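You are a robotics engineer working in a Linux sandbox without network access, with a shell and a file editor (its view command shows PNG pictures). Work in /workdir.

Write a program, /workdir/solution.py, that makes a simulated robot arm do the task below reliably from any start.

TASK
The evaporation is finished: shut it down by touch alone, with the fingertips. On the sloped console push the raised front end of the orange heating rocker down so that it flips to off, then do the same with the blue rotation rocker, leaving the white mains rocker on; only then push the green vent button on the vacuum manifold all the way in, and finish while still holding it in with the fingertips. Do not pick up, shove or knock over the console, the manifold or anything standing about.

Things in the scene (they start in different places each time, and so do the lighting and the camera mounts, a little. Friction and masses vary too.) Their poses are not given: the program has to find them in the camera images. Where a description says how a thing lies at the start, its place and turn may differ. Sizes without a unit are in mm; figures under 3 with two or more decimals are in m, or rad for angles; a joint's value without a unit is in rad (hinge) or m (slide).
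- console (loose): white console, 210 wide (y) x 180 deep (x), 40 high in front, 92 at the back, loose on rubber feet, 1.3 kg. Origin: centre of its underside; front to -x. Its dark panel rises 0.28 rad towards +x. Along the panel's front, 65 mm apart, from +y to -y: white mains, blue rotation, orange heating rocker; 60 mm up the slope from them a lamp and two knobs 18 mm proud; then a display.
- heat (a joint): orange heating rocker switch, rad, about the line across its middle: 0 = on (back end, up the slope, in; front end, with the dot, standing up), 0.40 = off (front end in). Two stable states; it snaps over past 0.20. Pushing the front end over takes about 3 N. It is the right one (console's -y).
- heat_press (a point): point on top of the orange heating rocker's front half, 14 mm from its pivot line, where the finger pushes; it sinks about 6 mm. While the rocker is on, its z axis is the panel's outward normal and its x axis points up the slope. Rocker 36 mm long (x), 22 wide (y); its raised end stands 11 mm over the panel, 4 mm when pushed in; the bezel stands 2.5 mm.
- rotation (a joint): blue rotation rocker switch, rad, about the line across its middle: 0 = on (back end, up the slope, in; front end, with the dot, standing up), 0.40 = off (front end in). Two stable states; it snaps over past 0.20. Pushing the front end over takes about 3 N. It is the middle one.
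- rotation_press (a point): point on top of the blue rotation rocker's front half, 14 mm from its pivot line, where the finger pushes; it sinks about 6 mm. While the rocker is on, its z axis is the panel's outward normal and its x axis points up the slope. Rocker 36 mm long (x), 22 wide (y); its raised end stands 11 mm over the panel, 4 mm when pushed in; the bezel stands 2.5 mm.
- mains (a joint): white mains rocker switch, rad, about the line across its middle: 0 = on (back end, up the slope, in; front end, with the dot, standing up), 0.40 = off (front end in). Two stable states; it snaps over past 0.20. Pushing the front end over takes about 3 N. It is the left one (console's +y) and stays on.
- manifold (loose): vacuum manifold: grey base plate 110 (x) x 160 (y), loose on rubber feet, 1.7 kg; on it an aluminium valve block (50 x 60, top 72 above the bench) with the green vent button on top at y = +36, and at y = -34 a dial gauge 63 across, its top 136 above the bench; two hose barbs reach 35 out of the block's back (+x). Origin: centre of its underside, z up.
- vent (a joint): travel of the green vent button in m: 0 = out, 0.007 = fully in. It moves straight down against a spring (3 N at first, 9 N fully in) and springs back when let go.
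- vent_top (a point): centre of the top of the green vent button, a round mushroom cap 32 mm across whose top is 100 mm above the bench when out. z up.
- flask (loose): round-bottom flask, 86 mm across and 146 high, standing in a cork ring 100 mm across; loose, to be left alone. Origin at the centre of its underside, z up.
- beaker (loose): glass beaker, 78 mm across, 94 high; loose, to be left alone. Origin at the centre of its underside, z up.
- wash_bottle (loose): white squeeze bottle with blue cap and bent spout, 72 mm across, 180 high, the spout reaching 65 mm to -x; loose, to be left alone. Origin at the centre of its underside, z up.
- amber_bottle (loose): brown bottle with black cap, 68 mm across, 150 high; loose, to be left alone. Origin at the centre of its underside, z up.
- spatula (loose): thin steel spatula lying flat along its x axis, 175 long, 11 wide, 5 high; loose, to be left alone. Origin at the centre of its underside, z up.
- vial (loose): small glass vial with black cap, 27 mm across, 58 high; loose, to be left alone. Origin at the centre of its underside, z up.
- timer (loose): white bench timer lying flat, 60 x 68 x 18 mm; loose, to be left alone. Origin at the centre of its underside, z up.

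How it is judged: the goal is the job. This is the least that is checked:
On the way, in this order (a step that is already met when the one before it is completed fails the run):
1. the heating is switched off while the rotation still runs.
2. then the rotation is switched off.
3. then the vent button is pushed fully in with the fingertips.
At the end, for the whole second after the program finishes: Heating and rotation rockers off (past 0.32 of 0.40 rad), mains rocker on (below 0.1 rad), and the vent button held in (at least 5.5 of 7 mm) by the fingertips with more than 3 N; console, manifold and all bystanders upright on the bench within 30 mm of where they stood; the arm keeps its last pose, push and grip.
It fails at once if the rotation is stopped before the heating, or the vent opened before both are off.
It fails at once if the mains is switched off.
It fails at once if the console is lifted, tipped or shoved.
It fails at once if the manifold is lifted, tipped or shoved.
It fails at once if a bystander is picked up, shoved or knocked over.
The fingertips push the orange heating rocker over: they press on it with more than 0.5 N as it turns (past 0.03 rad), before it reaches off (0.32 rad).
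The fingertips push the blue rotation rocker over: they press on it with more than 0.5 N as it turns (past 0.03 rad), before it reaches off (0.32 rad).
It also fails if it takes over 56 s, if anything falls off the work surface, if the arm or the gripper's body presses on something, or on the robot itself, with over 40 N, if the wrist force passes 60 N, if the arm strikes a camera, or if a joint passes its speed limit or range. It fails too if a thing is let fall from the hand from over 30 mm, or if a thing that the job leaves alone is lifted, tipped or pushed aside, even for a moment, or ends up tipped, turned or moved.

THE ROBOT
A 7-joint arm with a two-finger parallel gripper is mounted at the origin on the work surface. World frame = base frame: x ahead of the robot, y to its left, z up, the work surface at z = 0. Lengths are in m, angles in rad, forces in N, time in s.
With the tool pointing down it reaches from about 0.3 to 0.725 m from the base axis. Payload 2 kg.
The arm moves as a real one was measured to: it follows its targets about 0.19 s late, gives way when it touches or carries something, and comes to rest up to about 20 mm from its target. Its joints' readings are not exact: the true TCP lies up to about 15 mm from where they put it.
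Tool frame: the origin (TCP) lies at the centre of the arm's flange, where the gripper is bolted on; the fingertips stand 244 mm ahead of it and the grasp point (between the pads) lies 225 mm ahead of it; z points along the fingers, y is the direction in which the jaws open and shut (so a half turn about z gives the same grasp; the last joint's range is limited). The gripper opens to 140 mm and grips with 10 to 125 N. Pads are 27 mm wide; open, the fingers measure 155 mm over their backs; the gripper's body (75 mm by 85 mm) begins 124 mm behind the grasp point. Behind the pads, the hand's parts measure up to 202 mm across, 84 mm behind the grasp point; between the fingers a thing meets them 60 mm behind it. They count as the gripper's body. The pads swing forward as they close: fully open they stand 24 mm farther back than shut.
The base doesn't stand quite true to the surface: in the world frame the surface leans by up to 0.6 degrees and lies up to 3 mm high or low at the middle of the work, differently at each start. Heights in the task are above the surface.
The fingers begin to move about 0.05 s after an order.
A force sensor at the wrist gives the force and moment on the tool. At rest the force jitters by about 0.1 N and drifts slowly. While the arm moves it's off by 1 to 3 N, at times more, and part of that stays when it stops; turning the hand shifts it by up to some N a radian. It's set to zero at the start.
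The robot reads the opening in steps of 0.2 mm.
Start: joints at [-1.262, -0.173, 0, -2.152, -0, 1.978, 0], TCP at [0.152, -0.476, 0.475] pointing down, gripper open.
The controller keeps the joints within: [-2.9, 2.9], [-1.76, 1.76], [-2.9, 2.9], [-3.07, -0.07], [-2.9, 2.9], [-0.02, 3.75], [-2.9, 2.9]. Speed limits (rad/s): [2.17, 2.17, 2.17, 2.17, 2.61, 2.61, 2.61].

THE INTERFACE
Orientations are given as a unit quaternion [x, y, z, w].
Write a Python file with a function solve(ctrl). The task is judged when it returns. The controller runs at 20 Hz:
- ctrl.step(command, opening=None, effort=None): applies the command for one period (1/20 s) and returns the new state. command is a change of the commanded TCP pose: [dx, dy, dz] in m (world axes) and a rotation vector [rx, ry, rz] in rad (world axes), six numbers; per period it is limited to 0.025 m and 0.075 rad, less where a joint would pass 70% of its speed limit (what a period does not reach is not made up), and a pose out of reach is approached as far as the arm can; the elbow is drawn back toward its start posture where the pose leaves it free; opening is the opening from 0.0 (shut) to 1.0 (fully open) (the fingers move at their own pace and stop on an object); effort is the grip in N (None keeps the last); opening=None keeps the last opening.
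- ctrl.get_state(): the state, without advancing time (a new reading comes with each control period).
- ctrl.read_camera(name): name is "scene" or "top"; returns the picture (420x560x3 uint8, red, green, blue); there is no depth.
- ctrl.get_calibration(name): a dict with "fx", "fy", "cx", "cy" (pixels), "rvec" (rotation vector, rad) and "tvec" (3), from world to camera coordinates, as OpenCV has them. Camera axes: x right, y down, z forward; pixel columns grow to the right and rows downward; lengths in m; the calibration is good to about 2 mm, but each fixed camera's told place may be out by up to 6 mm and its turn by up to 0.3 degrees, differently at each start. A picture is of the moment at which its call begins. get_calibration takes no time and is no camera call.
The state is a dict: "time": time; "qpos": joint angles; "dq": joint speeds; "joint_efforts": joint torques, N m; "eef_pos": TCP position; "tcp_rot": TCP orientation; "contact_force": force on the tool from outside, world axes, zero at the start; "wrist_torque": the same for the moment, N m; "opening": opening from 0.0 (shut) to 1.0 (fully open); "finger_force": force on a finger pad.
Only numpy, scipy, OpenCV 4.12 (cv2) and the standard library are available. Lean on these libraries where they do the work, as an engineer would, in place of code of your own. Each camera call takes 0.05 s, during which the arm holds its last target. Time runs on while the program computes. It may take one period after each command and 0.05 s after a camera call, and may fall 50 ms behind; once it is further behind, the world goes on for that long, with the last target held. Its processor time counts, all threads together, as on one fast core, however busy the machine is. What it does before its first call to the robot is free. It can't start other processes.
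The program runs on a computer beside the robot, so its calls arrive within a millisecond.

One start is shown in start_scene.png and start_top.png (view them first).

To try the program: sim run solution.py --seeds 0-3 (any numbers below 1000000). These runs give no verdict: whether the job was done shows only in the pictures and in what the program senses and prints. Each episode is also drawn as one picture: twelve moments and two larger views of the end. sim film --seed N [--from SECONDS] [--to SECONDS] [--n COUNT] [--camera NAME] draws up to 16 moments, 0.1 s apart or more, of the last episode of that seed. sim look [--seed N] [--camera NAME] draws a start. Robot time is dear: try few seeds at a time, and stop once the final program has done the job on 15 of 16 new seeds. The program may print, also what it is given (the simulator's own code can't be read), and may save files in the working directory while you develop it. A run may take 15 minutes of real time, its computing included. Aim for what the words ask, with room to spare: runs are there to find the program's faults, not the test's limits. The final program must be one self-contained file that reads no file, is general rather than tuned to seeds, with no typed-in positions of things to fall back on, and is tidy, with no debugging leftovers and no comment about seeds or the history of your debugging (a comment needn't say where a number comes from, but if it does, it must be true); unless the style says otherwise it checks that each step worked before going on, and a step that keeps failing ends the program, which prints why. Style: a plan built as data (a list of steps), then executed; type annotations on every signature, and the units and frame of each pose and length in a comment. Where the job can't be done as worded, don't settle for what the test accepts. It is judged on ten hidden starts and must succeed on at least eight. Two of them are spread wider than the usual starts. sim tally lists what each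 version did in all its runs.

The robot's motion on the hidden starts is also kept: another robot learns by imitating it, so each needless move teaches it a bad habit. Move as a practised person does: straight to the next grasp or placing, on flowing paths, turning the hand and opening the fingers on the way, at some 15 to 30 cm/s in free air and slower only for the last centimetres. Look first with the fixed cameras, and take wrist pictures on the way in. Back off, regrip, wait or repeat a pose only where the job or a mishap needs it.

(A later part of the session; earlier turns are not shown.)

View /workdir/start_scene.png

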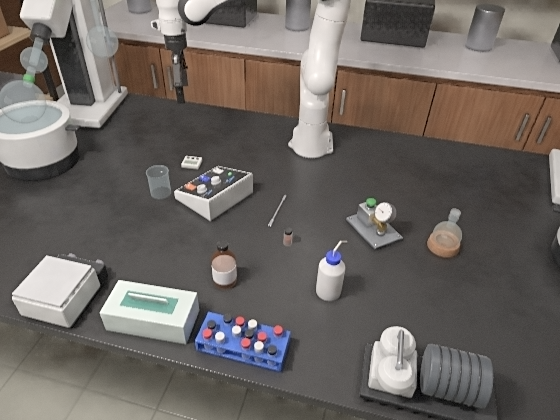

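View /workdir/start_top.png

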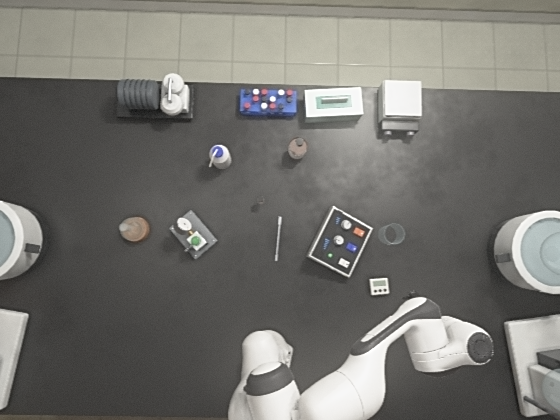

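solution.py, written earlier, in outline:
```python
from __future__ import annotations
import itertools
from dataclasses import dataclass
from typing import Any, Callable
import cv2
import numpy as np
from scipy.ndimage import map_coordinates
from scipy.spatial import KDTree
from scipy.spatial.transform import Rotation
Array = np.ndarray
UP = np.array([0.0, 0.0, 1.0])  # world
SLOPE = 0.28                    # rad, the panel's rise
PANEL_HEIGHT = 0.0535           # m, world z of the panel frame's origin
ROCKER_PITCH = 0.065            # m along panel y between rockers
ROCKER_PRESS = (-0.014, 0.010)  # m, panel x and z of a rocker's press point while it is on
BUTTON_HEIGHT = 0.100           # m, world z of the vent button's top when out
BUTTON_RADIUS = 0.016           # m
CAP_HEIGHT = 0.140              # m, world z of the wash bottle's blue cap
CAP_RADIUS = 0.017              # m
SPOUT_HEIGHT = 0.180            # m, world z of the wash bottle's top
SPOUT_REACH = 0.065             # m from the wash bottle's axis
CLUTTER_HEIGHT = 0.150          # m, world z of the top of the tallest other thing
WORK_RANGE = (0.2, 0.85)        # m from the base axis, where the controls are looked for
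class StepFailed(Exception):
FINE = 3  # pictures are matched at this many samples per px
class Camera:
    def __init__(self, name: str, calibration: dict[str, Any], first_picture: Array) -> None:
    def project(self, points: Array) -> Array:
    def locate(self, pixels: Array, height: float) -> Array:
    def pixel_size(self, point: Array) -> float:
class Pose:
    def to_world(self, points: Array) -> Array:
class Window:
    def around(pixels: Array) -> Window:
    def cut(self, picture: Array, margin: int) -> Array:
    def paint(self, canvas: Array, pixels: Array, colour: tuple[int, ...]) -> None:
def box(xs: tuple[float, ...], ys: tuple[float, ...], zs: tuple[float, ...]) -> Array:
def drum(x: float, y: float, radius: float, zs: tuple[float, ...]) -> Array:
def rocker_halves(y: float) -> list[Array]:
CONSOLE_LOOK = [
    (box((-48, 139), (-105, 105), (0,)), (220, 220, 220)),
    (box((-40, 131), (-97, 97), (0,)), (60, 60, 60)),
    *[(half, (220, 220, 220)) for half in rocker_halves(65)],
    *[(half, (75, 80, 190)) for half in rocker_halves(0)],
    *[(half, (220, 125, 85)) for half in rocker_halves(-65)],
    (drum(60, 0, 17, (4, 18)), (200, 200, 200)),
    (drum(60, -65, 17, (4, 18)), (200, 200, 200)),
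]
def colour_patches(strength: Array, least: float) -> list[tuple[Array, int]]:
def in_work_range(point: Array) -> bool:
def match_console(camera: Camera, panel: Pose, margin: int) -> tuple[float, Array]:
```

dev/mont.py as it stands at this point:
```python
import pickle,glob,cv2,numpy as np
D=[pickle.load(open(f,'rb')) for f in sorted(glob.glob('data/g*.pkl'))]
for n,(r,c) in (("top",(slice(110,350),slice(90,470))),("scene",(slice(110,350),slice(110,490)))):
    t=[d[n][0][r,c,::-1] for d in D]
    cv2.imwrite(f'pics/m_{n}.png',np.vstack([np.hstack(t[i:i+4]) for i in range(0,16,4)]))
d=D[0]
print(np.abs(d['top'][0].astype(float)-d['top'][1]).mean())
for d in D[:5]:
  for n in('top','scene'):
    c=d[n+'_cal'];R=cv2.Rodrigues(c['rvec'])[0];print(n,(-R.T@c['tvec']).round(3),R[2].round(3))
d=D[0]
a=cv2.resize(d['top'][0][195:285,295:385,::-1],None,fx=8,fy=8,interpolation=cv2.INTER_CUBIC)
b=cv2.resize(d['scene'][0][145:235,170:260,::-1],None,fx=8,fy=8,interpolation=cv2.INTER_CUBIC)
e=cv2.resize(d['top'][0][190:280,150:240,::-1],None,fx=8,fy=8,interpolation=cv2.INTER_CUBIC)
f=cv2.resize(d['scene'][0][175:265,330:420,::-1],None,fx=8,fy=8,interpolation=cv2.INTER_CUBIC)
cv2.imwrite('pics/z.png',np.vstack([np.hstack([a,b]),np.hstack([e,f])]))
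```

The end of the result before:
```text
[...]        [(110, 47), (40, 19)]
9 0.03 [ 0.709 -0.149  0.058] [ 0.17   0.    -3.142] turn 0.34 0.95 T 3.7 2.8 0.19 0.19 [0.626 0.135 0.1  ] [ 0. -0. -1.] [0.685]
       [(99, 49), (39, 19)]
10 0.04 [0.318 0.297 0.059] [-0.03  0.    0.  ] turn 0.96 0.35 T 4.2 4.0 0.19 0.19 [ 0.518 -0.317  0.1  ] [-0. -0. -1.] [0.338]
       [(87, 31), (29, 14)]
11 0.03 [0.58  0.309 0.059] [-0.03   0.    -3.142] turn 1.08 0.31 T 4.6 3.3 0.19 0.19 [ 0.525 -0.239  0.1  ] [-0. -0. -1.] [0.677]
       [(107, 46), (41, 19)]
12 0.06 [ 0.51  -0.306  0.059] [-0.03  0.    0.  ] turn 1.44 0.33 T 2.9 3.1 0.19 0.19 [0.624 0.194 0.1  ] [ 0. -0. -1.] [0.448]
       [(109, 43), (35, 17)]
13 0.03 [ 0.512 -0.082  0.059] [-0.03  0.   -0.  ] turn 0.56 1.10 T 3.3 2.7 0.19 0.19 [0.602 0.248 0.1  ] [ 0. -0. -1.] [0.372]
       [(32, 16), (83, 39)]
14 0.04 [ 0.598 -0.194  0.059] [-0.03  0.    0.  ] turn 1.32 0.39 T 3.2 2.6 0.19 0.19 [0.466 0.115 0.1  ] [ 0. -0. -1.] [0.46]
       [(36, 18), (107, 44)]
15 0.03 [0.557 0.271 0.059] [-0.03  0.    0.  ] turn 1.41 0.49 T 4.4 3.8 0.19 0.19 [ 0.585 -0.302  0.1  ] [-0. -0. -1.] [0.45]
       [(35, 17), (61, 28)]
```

```bash
cd /workdir; sim run dev/try.py --seeds 1-4
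```

```text
seed 1: ran (10.86 s, 0.06 s of it while the program computed)
  peaks (forces smoothed over 0.04 s; joint_speed as a share of its limit): {'wrist_N': 12.28, 'joint_speed': 0.38}
  printed:
        heating rocker t 4.0 offset [0. 0. 0.] -> [ 0.   0.  -9.6] aim err [-1.8 -2.7 -1.3]
    heating rocker: sank 1.3 mm
        heating rocker t 6.1 offset [ 0.   0.  -9.6] -> [  0.   0. -10.] aim err [-3.4  2.  -0.2]
    heating rocker: sank 0.2 mm
        heating rocker t 8.5 offset [  0.   0. -10.] -> [ 0.   0.  -8.3] aim err [-2.   1.2 -0.1]
    heating rocker: sank 0.1 mm
    Stopped: the heating rocker did not go in after 3 tries.
    key 74074 end force [ 0.1  0.9 10.1]
seed 2: ran (15.05 s, 0.05 s of it while the program computed)
  peaks (forces smoothed over 0.04 s; joint_speed as a share of its limit): {'wrist_N': 19.5, 'joint_speed': 0.33}
  printed:
        heating rocker t 5.4 offset [0. 0. 0.] -> [ 0.   0.  -9.1] aim err [-0.1 -1.5 -6.2]
    heating rocker: sank 6.2 mm
        rotation rocker t 7.7 offset [ 0.   0.  -9.1] -> [ 0.   0.  -9.9] aim err [-5.  -0.3 -5.3]
    rotation rocker: sank 5.3 mm
        vent button t 12.7 offset [ 0.   0.  -9.9] -> [ 0.   0.  -4.8] aim err [ 0.5  0.4 -7.3]
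    vent button: sank 7.3 mm
    key 54382 end force [-4.8  2.6 18.8]
seed 3: ran (13.8 s)
  peaks (forces smoothed over 0.04 s; joint_speed as a share of its limit): {'wrist_N': 17.92, 'joint_speed': 0.57}
  printed:
        heating rocker t 4.2 offset [0. 0. 0.] -> [ 0.   0.  -2.7] aim err [ 0.2 -0.5 -6.6]
    heating rocker: sank 6.6 mm
        rotation rocker t 6.5 offset [ 0.   0.  -2.7] -> [ 0.   0.  -4.2] aim err [-1.3  0.9 -6.6]
    rotation rocker: sank 6.6 mm
        vent button t 11.4 offset [ 0.   0.  -4.2] -> [ 0.   0.  -5.1] aim err [ 0.1  0.  -7.4]
    vent button: sank 7.4 mm
    key 49368 end force [-6.1 -1.5 16.4]
seed 4: ran (13.8 s, 0.05 s of it while the program computed)
  peaks (forces smoothed over 0.04 s; joint_speed as a share of its limit): {'wrist_N': 10.6, 'joint_speed': 0.31}
  printed:
        heating rocker t 5.2 offset [0. 0. 0.] -> [  0.    0.  -12.5] aim err [-0.3 -3.  -4.7]
    heating rocker: sank 4.7 mm
        rotation rocker t 7.5 offset [  0.    0.  -12.5] -> [  0.    0.  -11.8] aim err [-5.4  0.4 -2.3]
    rotation rocker: sank 2.3 mm
        rotation rocker t 9.5 offset [  0.    0.  -11.8] -> [ 0.   0.  -9.6] aim err [-4.2 -0.1 -0.4]
    rotation rocker: sank 0.4 mm
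        rotation rocker t 11.4 offset [ 0.   0.  -9.6] -> [  0.    0.  -12.6] aim err [-5.3  0.9 -3.3]
    rotation rocker: sank 3.3 mm
    Stopped: the rotation rocker did not go in after 3 tries.
    key 11281 end force [-2.5 -0.7  7.1]
seed 1 drawn, picture: /workdir/pics/film_22_1.png
seed 2 drawn, picture: /workdir/pics/film_22_2.png
seed 3 drawn, picture: /workdir/pics/film_22_3.png
seed 4 drawn, picture: /workdir/pics/film_22_4.png
4 run
```

```bash
cd /workdir; cat > dev/tr.py <<'E'
import pickle,glob,cv2,numpy as np,sys
from scipy.spatial.transform import Rotation as Ro
np.set_printoptions(suppress=True,linewidth=200,precision=1)
for key in sys.argv[1:]:
  d=pickle.load(open(sorted(glob.glob(f'data/r*_{key}.pkl'))[-1],'rb'))
  for e in d['ev']:
    print(key,e['name'],e['sank'])
    for l in d['L']:
        if e['t0']-.3<l['time']<e['t1']+.4:
            m=l['eef_pos']+Ro.from_quat(l['tcp_rot']).apply([0,0,.244])
            print('  %.2f'%l['time'],(m+e['applied']-e['point'])*1e3,l['contact_force'],l['cmd'][:3]*1e3)
E
python3 dev/tr.py 11281 | head -150; python3 dev/tr.py 54382 | tail -110
cat > dev/v4.py <<'E'
import pickle,glob,cv2,numpy as np,sys
sys.path.insert(0,'.')
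from solution import *
rows=[]
for key in sys.argv[1:]:
    d=pickle.load(open(sorted(glob.glob(f'data/r*_{key}.pkl'))[-1],'rb'))
    cams={n:Camera(n,d['cal'][n],im) for n,s,im in d['I'][:2]}
    p=find_panel(cams['top']);cams['scene'].centre+=match_console(cams['scene'],p,10)[1]
    T=[]
    for i in (2,4,6,3,7,8,-4,-3):
        n,s,im=d['I'][i];cam=cams[n];R=Ro=Rotation.from_quat(s['tcp_rot']);m=s['eef_pos']+R.apply([0,0,.244])
        c=cam.project(m-R.apply([0,0,.05]));k=4;h=30
        M=np.array([[k,0,k*(h-c[0])],[0,k,k*(h-c[1])]])
        t=cv2.warpAffine(im[...,::-1].copy(),M,(2*h*k,2*h*k),flags=cv2.INTER_CUBIC)
        t=(255*(t/200.).clip(0,1)**.8).astype(np.uint8)
        for a in(1,-1):
          for b in(1,-1):
            q=M@np.r_[cam.project(m+R.apply([a*.0135,b*.007,0])),1];cv2.circle(t,tuple(q.round().astype(int).tolist()),1,(0,255,255),-1)
        cv2.putText(t,'%s %.1f'%(n,s['time']),(5,15),0,.5,(0,255,0));T.append(t)
    rows.append(np.hstack(T))
cv2.imwrite('pics/z.png',np.vstack(rows))
E
python3 dev/v4.py 74074 54382 49368 11281
```

View /workdir/pics/z.png

```text
11281 heating rocker 0.004652392166363012
  4.10 [ 2.2 -4.  35.9] [ 0.4 -0.5 -1.1] [-0.5  0.6 -1.8]
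  4.20 [ 2.3 -3.  30.3] [ 0.7 -0.5 -0.7] [-0.5  0.4 -3.9]
  4.25 [ 2.1 -2.6 28.3] [ 0.7 -0.3 -0.6] [-0.4  0.3 -1.6]
  4.30 [ 1.9 -2.3 26.7] [ 0.7 -0.5 -0.8] [-0.3  0.2 -1.8]
  4.35 [ 1.7 -2.2 25.2] [ 0.4 -0.4 -0.3] [-0.2  0.2 -1.1]
  4.40 [ 1.5 -2.3 23.6] [ 0.4 -0.1 -0. ] [-0.2  0.2 -1.3]
  4.45 [ 1.1 -2.5 22. ] [ 0.4 -0.2 -0.3] [-0.1  0.3 -1.3]
  4.50 [ 0.7 -2.7 20.5] [ 0.7 -0.1 -0.5] [-0.1  0.3 -1.3]
  4.55 [ 0.4 -2.9 19.1] [ 0.5  0.1 -0.5] [-0.   0.4 -1.3]
  4.60 [ 0.1 -3.1 17.7] [ 0.3  0.  -0.4] [ 0.   0.4 -1.3]
  4.65 [-0.1 -3.3 16.4] [ 0.7 -0.1 -0.1] [ 0.1  0.4 -1.3]
  4.70 [-0.3 -3.4 15.1] [ 0.6 -0.3 -0.1] [ 0.1  0.5 -1.3]
  4.75 [-0.4 -3.5 13.8] [ 0.7 -0.3  0.2] [ 0.1  0.5 -1.3]
  4.80 [-0.4 -3.4 12.5] [ 0.2 -1.2  2.6] [ 0.1  0.5 -1.3]
  4.85 [-0.3 -3.4 12. ] [ 0.  -0.9  2.3] [ 0.1  0.4 -1.3]
  4.90 [-0.3 -3.4 11.8] [ 0.2 -1.   2.3] [ 0.  0. -2.]
  4.95 [-0.3 -3.3 11.4] [-0.1 -0.8  2.5] [ 0.  0. -2.]
  5.00 [-0.3 -3.3 10.9] [-0.1 -0.8  2.6] [ 0.  0. -2.]
  5.05 [-0.3 -3.3 10.1] [ 0.  -0.6  2.4] [ 0.  0. -2.]
  5.10 [-0.4 -3.2  8.8] [-0.  -0.1  2. ] [ 0.  0. -2.]
  5.15 [-0.3 -3.   7.9] [-2.2 -2.   9.3] [ 0.  0. -2.]
  5.20 [-0.2 -3.   8. ] [-2.7 -2.   8.8] [0.  0.  3.9]
  5.25 [-0.2 -3.   8. ] [-3.  -1.9  8.6] [0.  0.  5.3]
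  5.30 [-0.1 -3.   8. ] [-3.4 -2.   8.5] [0.  0.  6.7]
  5.35 [-0.  -3.   8.2] [-3.5 -1.9  6.4] [0.  0.  8.1]
  5.40 [ 0.1 -3.   8.5] [-1.6 -1.   2.7] [0.  0.  7.9]
  5.45 [ 0.3 -3.   8.9] [-0.  -0.5 -0.8] [0.  0.  5.8]
  5.50 [ 1.  -2.8 10.1] [ 0.4 -0.3 -1.2] [-0. -0.  4.]
  5.55 [ 2.5 -2.2 12.6] [ 0.2 -0.1 -1.3] [-0.5 -0.3  2.6]
11281 rotation rocker 0.0023023633385210185
  6.25 [ 5.6  2.2 24.4] [-0.4 -0.7  0.5] [ 0.5  0.3 -2.6]
  6.35 [-2.8 -1.6 20.4] [-0.8 -1.4 -0.1] [ 1.6  0.9 -4.2]
  6.40 [-5.4 -2.1 18.1] [-0.  -1.1  0.2] [ 1.9  0.9 -1.7]
  6.45 [-6.8 -2.  15.7] [ 0.2  0.1 -0.5] [ 1.7  0.7 -1.4]
  6.50 [-7.8 -2.  13.5] [ 0.1  0.1 -0.7] [ 1.5  0.4 -0.4]
  6.55 [-8.5 -2.1 11.9] [ 0.4 -0.3 -0.6] [ 1.4  0.3 -1.2]
  6.60 [-8.8 -2.  11. ] [ 0.2 -0.1 -0.2] [ 1.3  0.3 -1.2]
  6.65 [-8.5 -1.7 10.7] [ 0.5 -0.5  0.2] [ 1.2  0.2 -1.2]
  6.70 [-8.1 -1.3 10.4] [ 0.7 -0.6 -0.1] [ 1.1  0.1 -1.2]
  6.75 [-7.7 -0.8  9.9] [ 0.6 -0.3  0.1] [ 0.9  0.1 -1.2]
  6.80 [-7.3 -0.3  9.2] [ 0.5 -0.   0.1] [ 0.9 -0.  -1.2]
  6.85 [-7.   0.2  8.2] [ 0.6 -0.   0.1] [ 0.8 -0.1 -1.2]
  6.90 [-6.8  0.6  6.9] [ 1.1 -0.1 -0. ] [ 0.8 -0.1 -1.2]
  6.95 [-6.6  0.7  5.4] [ 0.8 -0.   0.3] [ 0.8 -0.2 -1.2]
  7.00 [-6.5  0.7  3.8] [ 0.7 -0.5 -0.2] [ 0.8 -0.2 -1.2]
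  7.05 [-6.3  0.7  2.2] [ 0.3 -0.   0.1] [ 0.8 -0.1 -1.2]
  7.10 [-6.1  0.5  0.6] [ 0.3 -0.4 -0.1] [ 0.7 -0.1 -1.2]
  7.15 [-5.8  0.3 -0.7] [-0.3 -0.8  3.4] [ 0.7 -0.  -1.2]
  7.20 [-5.4  0.3 -1.1] [-2.3 -0.4  3.8] [ 0.7 -0.  -1.2]
  7.25 [-5.4  0.3 -1.3] [-2.1 -0.2  3.5] [ 0.  0. -2.]
  7.30 [-5.4  0.3 -1.6] [-1.6 -0.4  3.8] [ 0.  0. -2.]
  7.35 [-5.5  0.3 -2. ] [-1.7 -0.3  3.9] [ 0.  0. -2.]
  7.40 [-5.6  0.4 -2.5] [-1.3 -0.3  3.9] [ 0.  0. -2.]
  7.45 [-5.4  0.4 -3. ] [-3.7 -1.2  8.4] [ 0.  0. -2.]
  7.50 [-5.3  0.4 -3. ] [-4.5 -0.8  7.8] [0.  0.  1.6]
  7.55 [-5.2  0.4 -3. ] [-4.9 -1.1  8.8] [0.  0.  3.1]
  7.60 [-5.2  0.4 -3. ] [-5.1 -1.   8.5] [0.  0.  4.6]
  7.65 [-5.2  0.4 -3. ] [-5.4 -1.   8.3] [0. 0. 6.]
  7.70 [-5.   0.4 -2.8] [-4.7 -0.9  5.6] [0.  0.  7.4]
  7.75 [-4.4  0.3 -2.4] [ 0.1 -0.1 -0.4] [ 0.  -0.   7.4]
  7.80 [-2.9 -0.  -1.3] [ 0.4 -0.1 -1.4] [ 0.1 -0.1  6.3]
  7.85 [-0.2 -0.2  0.9] [ 0.3 -0.1 -0.8] [ 0.8 -0.2  4.5]
11281 rotation rocker 0.00042707076751480333
  8.25 [10.4  0.2 24.6] [1.4 0.2 0.5] [-1.4  0.1 -3.2]
  8.35 [ 7.7 -0.5 22. ] [ 0.7  0.2 -0.1] [-1.4  0.2 -4.8]
  8.40 [ 5.5 -0.5 19.9] [ 0.4 -0.  -0.3] [-0.9  0.2 -2.1]
  8.45 [ 3.  -0.3 17.7] [ 0.1 -0.1 -0.2] [-0.3  0.1 -1.7]
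  8.50 [ 0.4  0.  15.3] [-0.2 -0.1 -0.4] [ 0.1  0.1 -0.8]
  8.55 [-2.1  0.4 13.1] [ 0.2 -0.3 -0.8] [ 0.6 -0.1 -1.3]
  8.60 [-3.9  0.7 11.3] [ 0.1 -0.6 -1. ] [ 0.9 -0.1 -1.3]
  8.65 [-5.   0.9  9.8] [ 0.6 -0.5 -0.6] [ 1.  -0.2 -1.3]
  8.70 [-5.7  0.9  8.8] [ 0.5 -0.3 -0.5] [ 1.1 -0.2 -1.3]
  8.75 [-5.9  0.8  8.2] [ 0.3 -0.2 -0.6] [ 1.  -0.1 -1.3]
  8.80 [-5.7  0.7  7.6] [ 0.8 -0.3  0. ] [ 0.9 -0.1 -1.3]
  8.85 [-5.5  0.5  6.9] [ 0.3 -0.4 -0.1] [ 0.8 -0.1 -1.3]
  8.90 [-5.2  0.3  6. ] [ 0.7 -0.2  0.3] [ 0.7 -0.  -1.3]
  8.95 [-5.   0.1  4.8] [ 0.7 -0.3  0.2] [ 0.6  0.  -1.3]
  9.00 [-4.9 -0.   3.5] [ 0.7 -0.3 -0.4] [ 0.6  0.  -1.3]
  9.05 [-4.7 -0.2  2.1] [-0.  -0.2  0.1] [ 0.5  0.  -1.3]
  9.10 [-4.6 -0.3  0.6] [ 0.7 -0.3  0.4] [ 0.5  0.1 -1.3]
  9.15 [-4.4 -0.3 -1. ] [0.6 0.1 0.5] [ 0.5  0.1 -1.3]
  9.20 [-4.4 -0.1 -2.2] [-0.4 -0.3  2.8] [ 0.5  0.1 -1.3]
  9.25 [-4.3 -0.1 -2.4] [-1.3 -0.7  4.4] [ 0.5 -0.  -1.3]
  9.30 [-4.2 -0.1 -2.3] [-1.4 -0.6  3.7] [ 0.  0. -2.]
  9.35 [-4.2 -0.1 -2.3] [-1.6 -0.7  4.4] [ 0.  0. -2.]
  9.40 [-4.2 -0.1 -2.5] [-1.6 -1.   5.4] [ 0.  0. -2.]
  9.45 [-4.2 -0.1 -2.5] [-1.8 -1.1  6.5] [ 0.  0. -2.]
  9.50 [-4.2 -0.1 -2.6] [-2.2 -1.3  7.5] [ 0.  0. -2.]
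  9.55 [-4.2 -0.1 -2.7] [-2.4 -1.4  8.7] [0.  0.  1.1]
  9.60 [-4.2 -0.1 -2.7] [-2.9 -1.5  9.2] [0.  0.  2.8]
  9.65 [-4.1 -0.1 -2.7] [-3.  -1.5  9. ] [0.  0.  4.4]
  9.70 [-4.1 -0.1 -2.7] [-3.2 -1.4  8.9] [0.  0.  5.9]
  9.75 [-4.  -0.1 -2.6] [-3.6 -1.3  7.5] [0.  0.  7.3]
  9.80 [-3.7 -0.1 -2.4] [-2.6 -1.5  4. ] [-0.   0.   8.1]
  9.85 [-3.  -0.2 -1.8] [-0.2 -0.8 -0.6] [-0.1  0.1  7.1]
11281 rotation rocker 0.0032562468199047456
  10.30 [12.8 -2.5 26. ] [ 0.7 -0.4  0.9] [-1.6  0.2 -3.5]
  10.35 [11.7 -1.5 26.2] [ 0.8 -0.1  0.5] [-1.6  0.1 -3.5]
  10.45 [ 6.4  0.5 22.2] [ 0.7  0.2 -0.2] [-1.1 -0.2 -4.9]
  10.50 [ 3.1  1.2 19.2] [ 0.1 -0.3 -0.4] [-0.4 -0.4 -2.1]
  10.55 [ 0.1  1.5 16.3] [ 0.2  0.1 -0.3] [ 0.3 -0.4 -1.5]
  10.60 [-2.2  1.4 13.5] [ 0.3 -0.1 -0.8] [ 0.7 -0.3 -0.3]
  10.65 [-4.  1. 11.] [ 0.1 -0.5 -0.9] [ 0.9 -0.2 -1.3]
  10.70 [-5.2  0.5  9.3] [ 0.4 -0.2 -0.8] [ 1.1 -0.1 -1.3]
  10.75 [-5.9 -0.   8.1] [ 0.  -0.3 -1.1] [ 1.1  0.  -1.3]
  10.80 [-6.1 -0.5  7.6] [ 0.3 -0.5 -0.5] [ 1.   0.1 -1.3]
  10.85 [-6.  -0.9  7.4] [ 0.2 -0.  -0.4] [ 0.9  0.2 -1.3]
  10.90 [-5.7 -1.2  7.2] [ 0.  0. -0.] [ 0.8  0.2 -1.3]
  10.95 [-5.4 -1.4  6.9] [0.5 0.1 0.2] [ 0.7  0.3 -1.3]
  11.00 [-5.1 -1.3  6.2] [ 0.6  0.  -0. ] [ 0.6  0.2 -1.3]
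  11.05 [-4.9 -1.2  5.3] [0.3 0.1 0.3] [ 0.6  0.2 -1.3]
  11.10 [-4.7 -0.9  4.1] [ 0.3  0.1 -0. ] [ 0.5  0.1 -1.3]
  11.15 [-4.6 -0.5  3. ] [-0.5 -0.8  3.4] [ 0.5  0.1 -1.3]
  11.20 [-4.8 -0.2  2.4] [-0.4 -0.4  2.2] [ 0.5 -0.  -1.3]
  11.25 [-5.  0.  2.] [-0.5 -0.2  2.3] [ 0.  0. -2.]
  11.30 [-5.1  0.3  1.5] [-1.  -0.2  2.5] [ 0.  0. -2.]
  11.35 [-5.2  0.6  0.7] [-1.1 -0.1  2.4] [ 0.  0. -2.]
  11.40 [-5.3  0.9 -0.3] [-1.8 -1.2  9.1] [ 0.  0. -2.]
  11.45 [-5.2  0.9 -0.3] [-2.2 -0.7  7.8] [0. 0. 0.]
  11.50 [-5.1  0.8 -0.3] [-2.3 -0.7  7.3] [0. 0. 0.]
  11.55 [-5.1  0.8 -0.3] [-2.5 -0.8  7.3] [0. 0. 0.]
  11.60 [-5.1  0.8 -0.3] [-2.6 -0.8  7.2] [0. 0. 0.]
  11.65 [-5.1  0.9 -0.2] [-2.6 -0.9  7.2] [0. 0. 0.]
  11.70 [-5.1  0.8 -0.2] [-2.8 -0.5  7.1] [0. 0. 0.]
  11.75 [-5.1  0.8 -0.2] [-2.8 -0.8  7.3] [0. 0. 0.]
  4.30 [ 1.7 -3.2 30.3] [ 0.7 -0.2 -0.7] [-0.3  0.4 -3.8]
  4.35 [ 1.5 -2.8 28.2] [ 0.3  0.  -0.5] [-0.3  0.3 -1.6]
  4.40 [ 1.3 -2.6 26.6] [ 0.6  0.1 -0.1] [-0.2  0.3 -1.6]
  4.45 [ 1.2 -2.5 25.1] [0.5 0.5 0.1] [-0.1  0.3 -1.3]
  4.50 [ 1.1 -2.7 23.5] [0.  0.7 0.3] [-0.1  0.3 -1.3]
  4.55 [ 0.9 -2.9 22.1] [0.2 0.1 0.2] [-0.1  0.3 -1.3]
  4.60 [ 0.8 -3.3 20.6] [ 0.3 -0.   0.2] [-0.1  0.4 -1.3]
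  4.65 [ 0.6 -3.6 19.2] [ 0.4 -0.4  0.1] [-0.1  0.5 -1.3]
  4.70 [ 0.5 -3.9 17.9] [ 0.2 -0.5  0.3] [-0.   0.5 -1.3]
  4.75 [ 0.4 -4.1 16.5] [ 0.3 -0.1 -0.1] [-0.   0.6 -1.3]
  4.80 [ 0.3 -4.2 15.2] [ 0.5 -0.1 -0.2] [-0.   0.6 -1.3]
  4.85 [ 0.2 -4.  14. ] [ 0.5 -0.  -0.3] [-0.   0.6 -1.3]
  4.90 [ 0.2 -3.6 12.7] [ 0.3 -0.3 -0.1] [-0.   0.5 -1.3]
  4.95 [ 0.1 -3.1 11.5] [ 0.1 -0.2 -0.1] [-0.   0.4 -1.3]
  5.00 [ 0.1 -2.5 10.2] [ 0.1  0.  -0.7] [ 0.   0.3 -1.3]
  5.05 [ 0.1 -2.1  9.1] [-0.3 -1.1  2.7] [ 0.   0.2 -1.3]
  5.10 [ 0.1 -2.2  8.5] [ 0.2 -1.   1.4] [-0.   0.1 -1.3]
  5.15 [ 0.1 -2.2  8.2] [-0.2 -1.1  1.8] [ 0.  0. -2.]
  5.20 [ 0.1 -2.1  7.8] [-0.1 -0.7  1.8] [ 0.  0. -2.]
  5.25 [ 0.1 -2.1  7.1] [-0.2 -0.7  2.3] [ 0.  0. -2.]
  5.30 [ 0.  -2.1  6.1] [-0.4 -0.4  1.8] [ 0.  0. -2.]
  5.35 [-0.  -1.9  4.6] [-0.5 -0.3  1.6] [ 0.  0. -2.]
  5.40 [-0.1 -1.5  2.8] [-0.7 -3.5 14.1] [ 0.  0. -2.]
  5.45 [ 0.1 -1.6  2.9] [-2.6 -2.2  8.5] [0.  0.  3.9]
  5.50 [ 0.1 -1.6  2.9] [-3.1 -2.3  8.9] [0.  0.  5.3]
  5.55 [ 0.2 -1.5  2.9] [-3.2 -2.5  8.8] [0.  0.  6.7]
  5.60 [ 0.3 -1.6  3.1] [-2.8 -1.7  5.6] [0.  0.  7.3]
  5.65 [ 0.4 -1.6  3.3] [-1.3 -1.   2. ] [0.  0.  7.2]
  5.70 [ 0.6 -1.6  3.7] [-0.  -0.6 -0.3] [0.  0.  5.5]
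  5.75 [ 1.3 -1.   4.9] [-0.1 -0.6 -1.1] [-0.2 -0.1  4.1]
  5.80 [ 2.7 -0.2  7.1] [ 0.  -0.2 -1. ] [-1.2 -0.7  3.3]
54382 rotation rocker 0.005263822985138167
  6.50 [ 4.4  2.9 25.4] [-0.7 -1.1  0.1] [ 0.6  0.2 -2.8]
  6.60 [-3.3 -1.3 20.8] [-0.9 -1.1 -0.4] [ 1.6  0.9 -4.3]
  6.65 [-5.6 -2.1 18.2] [-0.6 -0.6 -0.5] [ 1.9  1.  -1.7]
  6.70 [-6.9 -2.3 15.6] [ 0.8  0.1 -1. ] [ 1.7  0.8 -1.3]
  6.75 [-7.7 -2.5 13.5] [ 0.7  0.  -0.8] [ 1.5  0.5 -0.3]
  6.80 [-8.2 -2.6 12. ] [ 0.5 -0.  -0.9] [ 1.3  0.4 -1.2]
  6.85 [-8.2 -2.6 11.3] [ 0.2 -0.3 -0.2] [ 1.2  0.4 -1.2]
  6.90 [-7.8 -2.6 11. ] [ 0.3 -0.1  0. ] [ 1.1  0.3 -1.2]
  6.95 [-7.3 -2.4 10.6] [ 0.3 -0.1 -0. ] [ 0.9  0.3 -1.2]
  7.00 [-6.9 -2.2 10. ] [ 0.3 -0.2  0.2] [ 0.8  0.3 -1.2]
  7.05 [-6.5 -1.9  9.2] [ 0.  -0.2  0.2] [ 0.7  0.2 -1.2]
  7.10 [-6.2 -1.6  8.1] [-0.1 -0.2  0.1] [ 0.7  0.2 -1.2]
  7.15 [-6.  -1.3  6.8] [0.3 0.1 0.4] [ 0.7  0.1 -1.2]
  7.20 [-5.8 -1.1  5.4] [-0.2 -0.1  0.2] [ 0.7  0.1 -1.2]
  7.25 [-5.6 -0.9  3.8] [-0.5 -0.2 -0.1] [ 0.6  0.1 -1.2]
  7.30 [-5.4 -0.7  2.2] [ 0.  -0.2  0.1] [ 0.6  0.  -1.2]
  7.35 [-5.2 -0.6  0.8] [-0.8 -0.3  3. ] [ 0.6  0.  -1.2]
  7.40 [-5.1 -0.7  0.1] [-0.9 -0.1  1.9] [ 0.6  0.  -1.2]
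  7.45 [-5.1 -0.7 -0.5] [-1.  -0.2  1.8] [ 0.  0. -2.]
  7.50 [-5.1 -0.7 -1.1] [-1.  -0.1  1.8] [ 0.  0. -2.]
  7.55 [-5.1 -0.6 -1.9] [-0.9 -0.3  1.9] [ 0.  0. -2.]
  7.60 [-5.2 -0.5 -3.1] [-1.  -0.1  1.7] [ 0.  0. -2.]
  7.65 [-5.  -0.3 -4.5] [-1.8 -2.7 11.8] [ 0.  0. -2.]
  7.70 [-4.6 -0.3 -4.4] [-2.3 -1.1  6.2] [0.  0.  2.3]
  7.75 [-4.6 -0.3 -4.4] [-3.1 -1.3  6.3] [0.  0.  3.5]
  7.80 [-4.6 -0.3 -4.4] [-3.3 -1.4  6.5] [0.  0.  4.8]
  7.85 [-4.5 -0.3 -4.4] [-3.8 -1.3  5.2] [0.  0.  6.1]
  7.90 [-4.1 -0.4 -4.2] [-1.4 -0.9  0.5] [0.  0.  7.5]
  7.95 [-3.2 -0.5 -3.6] [-0.7 -0.5 -0.8] [-0.   0.   8.9]
  8.00 [-1.3 -0.3 -2.2] [-0.4 -0.4 -0.7] [-0.1  0.2 10.3]
54382 vent button 0.0073342006856376984
  10.65 [-1.4  7.5 32.3] [ 0.8  0.5 -0.9] [ 0.3 -0.3 -1.7]
  10.75 [-0.5  6.2 23. ] [ 0.5 -0.  -1. ] [ 0.1 -0.7 -2.8]
  10.80 [-0.3  5.9 19.9] [ 0.  -0.1 -0.2] [-0.  -0.7 -0.4]
  10.85 [ 0.1  5.5 17.7] [ 0.  -0.4 -0.4] [-0.  -0.7 -0.4]
  10.90 [ 0.4  5.2 16.2] [ 0.4 -0.1 -0.2] [-0.1 -0.6 -0.3]
  10.95 [ 0.6  4.8 15.4] [ 0.4 -0.2 -0.3] [-0.1 -0.6 -1.3]
  11.00 [ 0.6  4.4 15. ] [ 0.3 -0.1 -0.3] [-0.1 -0.5 -1.2]
  11.05 [ 0.6  3.9 14.8] [0.3 0.  0.1] [-0.1 -0.5 -1.3]
  11.10 [ 0.5  3.2 14.7] [0.1 0.1 0.2] [-0.1 -0.4 -1.3]
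  11.15 [ 0.4  2.5 14.4] [ 0.2  0.2 -0. ] [-0.1 -0.3 -1.3]
  11.20 [ 0.3  1.9 13.8] [0.2 0.2 0.5] [-0.  -0.2 -1.3]
  11.25 [ 0.1  1.3 13. ] [-0.3  0.2  0.2] [-0.  -0.1 -1.2]
  11.30 [-0.   0.8 11.9] [-0.   0.2  0.6] [ 0.   0.  -1.3]
  11.35 [-0.1  0.5 10.7] [-0.1 -0.2  0.2] [ 0.   0.  -1.3]
  11.40 [-0.2  0.3  9.3] [ 0.  -0.1  0.3] [ 0.   0.  -1.3]
  11.45 [-0.2  0.3  7.8] [-0.2 -0.2  0.2] [ 0.   0.  -1.3]
  11.50 [-0.1  0.3  6.4] [-0.1 -0.3 -0. ] [ 0.   0.  -1.3]
  11.55 [-0.   0.4  5. ] [ 0.1 -0.   0.1] [ 0.  -0.  -1.3]
  11.60 [0.1 0.5 3.6] [-0.1  0.2 -0.3] [-0.  -0.1 -1.3]
  11.65 [0.2 0.6 2.3] [ 0.1 -0.2 -0.1] [-0.  -0.1 -1.3]
  11.70 [0.3 0.7 1. ] [ 0.2 -0.1 -0. ] [-0.1 -0.1 -1.3]
  11.75 [ 0.4  0.7 -0.2] [0.6 0.1 0.3] [-0.1 -0.1 -1.3]
  11.80 [ 0.4  0.6 -1.5] [0.2 0.2 0.5] [-0.1 -0.1 -1.3]
  11.85 [ 0.3  0.5 -2.7] [ 0.6 -0.1  0.4] [-0.1 -0.1 -1.3]
  11.90 [ 0.3  0.5 -3.9] [ 0.2 -0.   0.5] [-0.  -0.1 -1.3]
  11.95 [ 0.3  0.4 -5.1] [0.  0.4 3. ] [-0.  -0.  -1.3]
  12.00 [ 0.3  0.4 -5.7] [-0.2  0.6  3.3] [-0.  -0.  -1.3]
  12.05 [ 0.3  0.4 -5.8] [-0.5  0.5  3.8] [ 0.  0. -2.]
  12.10 [ 0.3  0.3 -5.9] [-0.4  0.8  3.8] [ 0.  0. -2.]
  12.15 [ 0.3  0.4 -6.1] [-0.5  0.9  4.2] [ 0.  0. -2.]
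  12.20 [ 0.3  0.4 -6.7] [-0.6  0.7  4.5] [ 0.  0. -2.]
  12.25 [ 0.3  0.4 -7.4] [-0.5  0.8  5. ] [ 0.  0. -2.]
  12.30 [ 0.3  0.4 -8.3] [-0.8  0.9  5.8] [ 0.  0. -2.]
  12.35 [ 0.4  0.4 -9.2] [-0.8  0.9  6.4] [ 0.  0. -2.]
  12.40 [  0.4   0.4 -10.2] [-1.2  1.1  7.3] [ 0.  0. -2.]
  12.45 [  0.4   0.4 -11.1] [-1.4  1.1  7.9] [ 0.  0. -2.]
  12.50 [  0.4   0.4 -11.9] [-1.5  0.8  8.3] [ 0.  0. -2.]
  12.55 [  0.5   0.4 -12.4] [-4.   2.4 13.8] [ 0.  0. -2.]
  12.60 [  0.5   0.4 -12.4] [-3.7  2.4 13.7] [ 0.  0. -2.]
  12.65 [  0.5   0.4 -12.4] [-3.8  2.3 14.6] [ 0.  0. -2.]
  12.70 [  0.5   0.4 -12.5] [-3.8  2.3 15.8] [0. 0. 0.]
  12.75 [  0.5   0.4 -12.5] [-4.2  2.8 16.7] [0. 0. 0.]
  12.80 [  0.5   0.4 -12.5] [-4.1  2.9 17.1] [0. 0. 0.]
  12.85 [  0.5   0.4 -12.5] [-4.5  2.8 17.7] [0. 0. 0.]
  12.90 [  0.5   0.4 -12.6] [-4.4  2.8 17.9] [0. 0. 0.]
  12.95 [  0.5   0.4 -12.6] [-4.4  2.6 18.3] [0. 0. 0.]
  13.00 [  0.5   0.4 -12.6] [-4.4  2.7 18.5] [0. 0. 0.]
```

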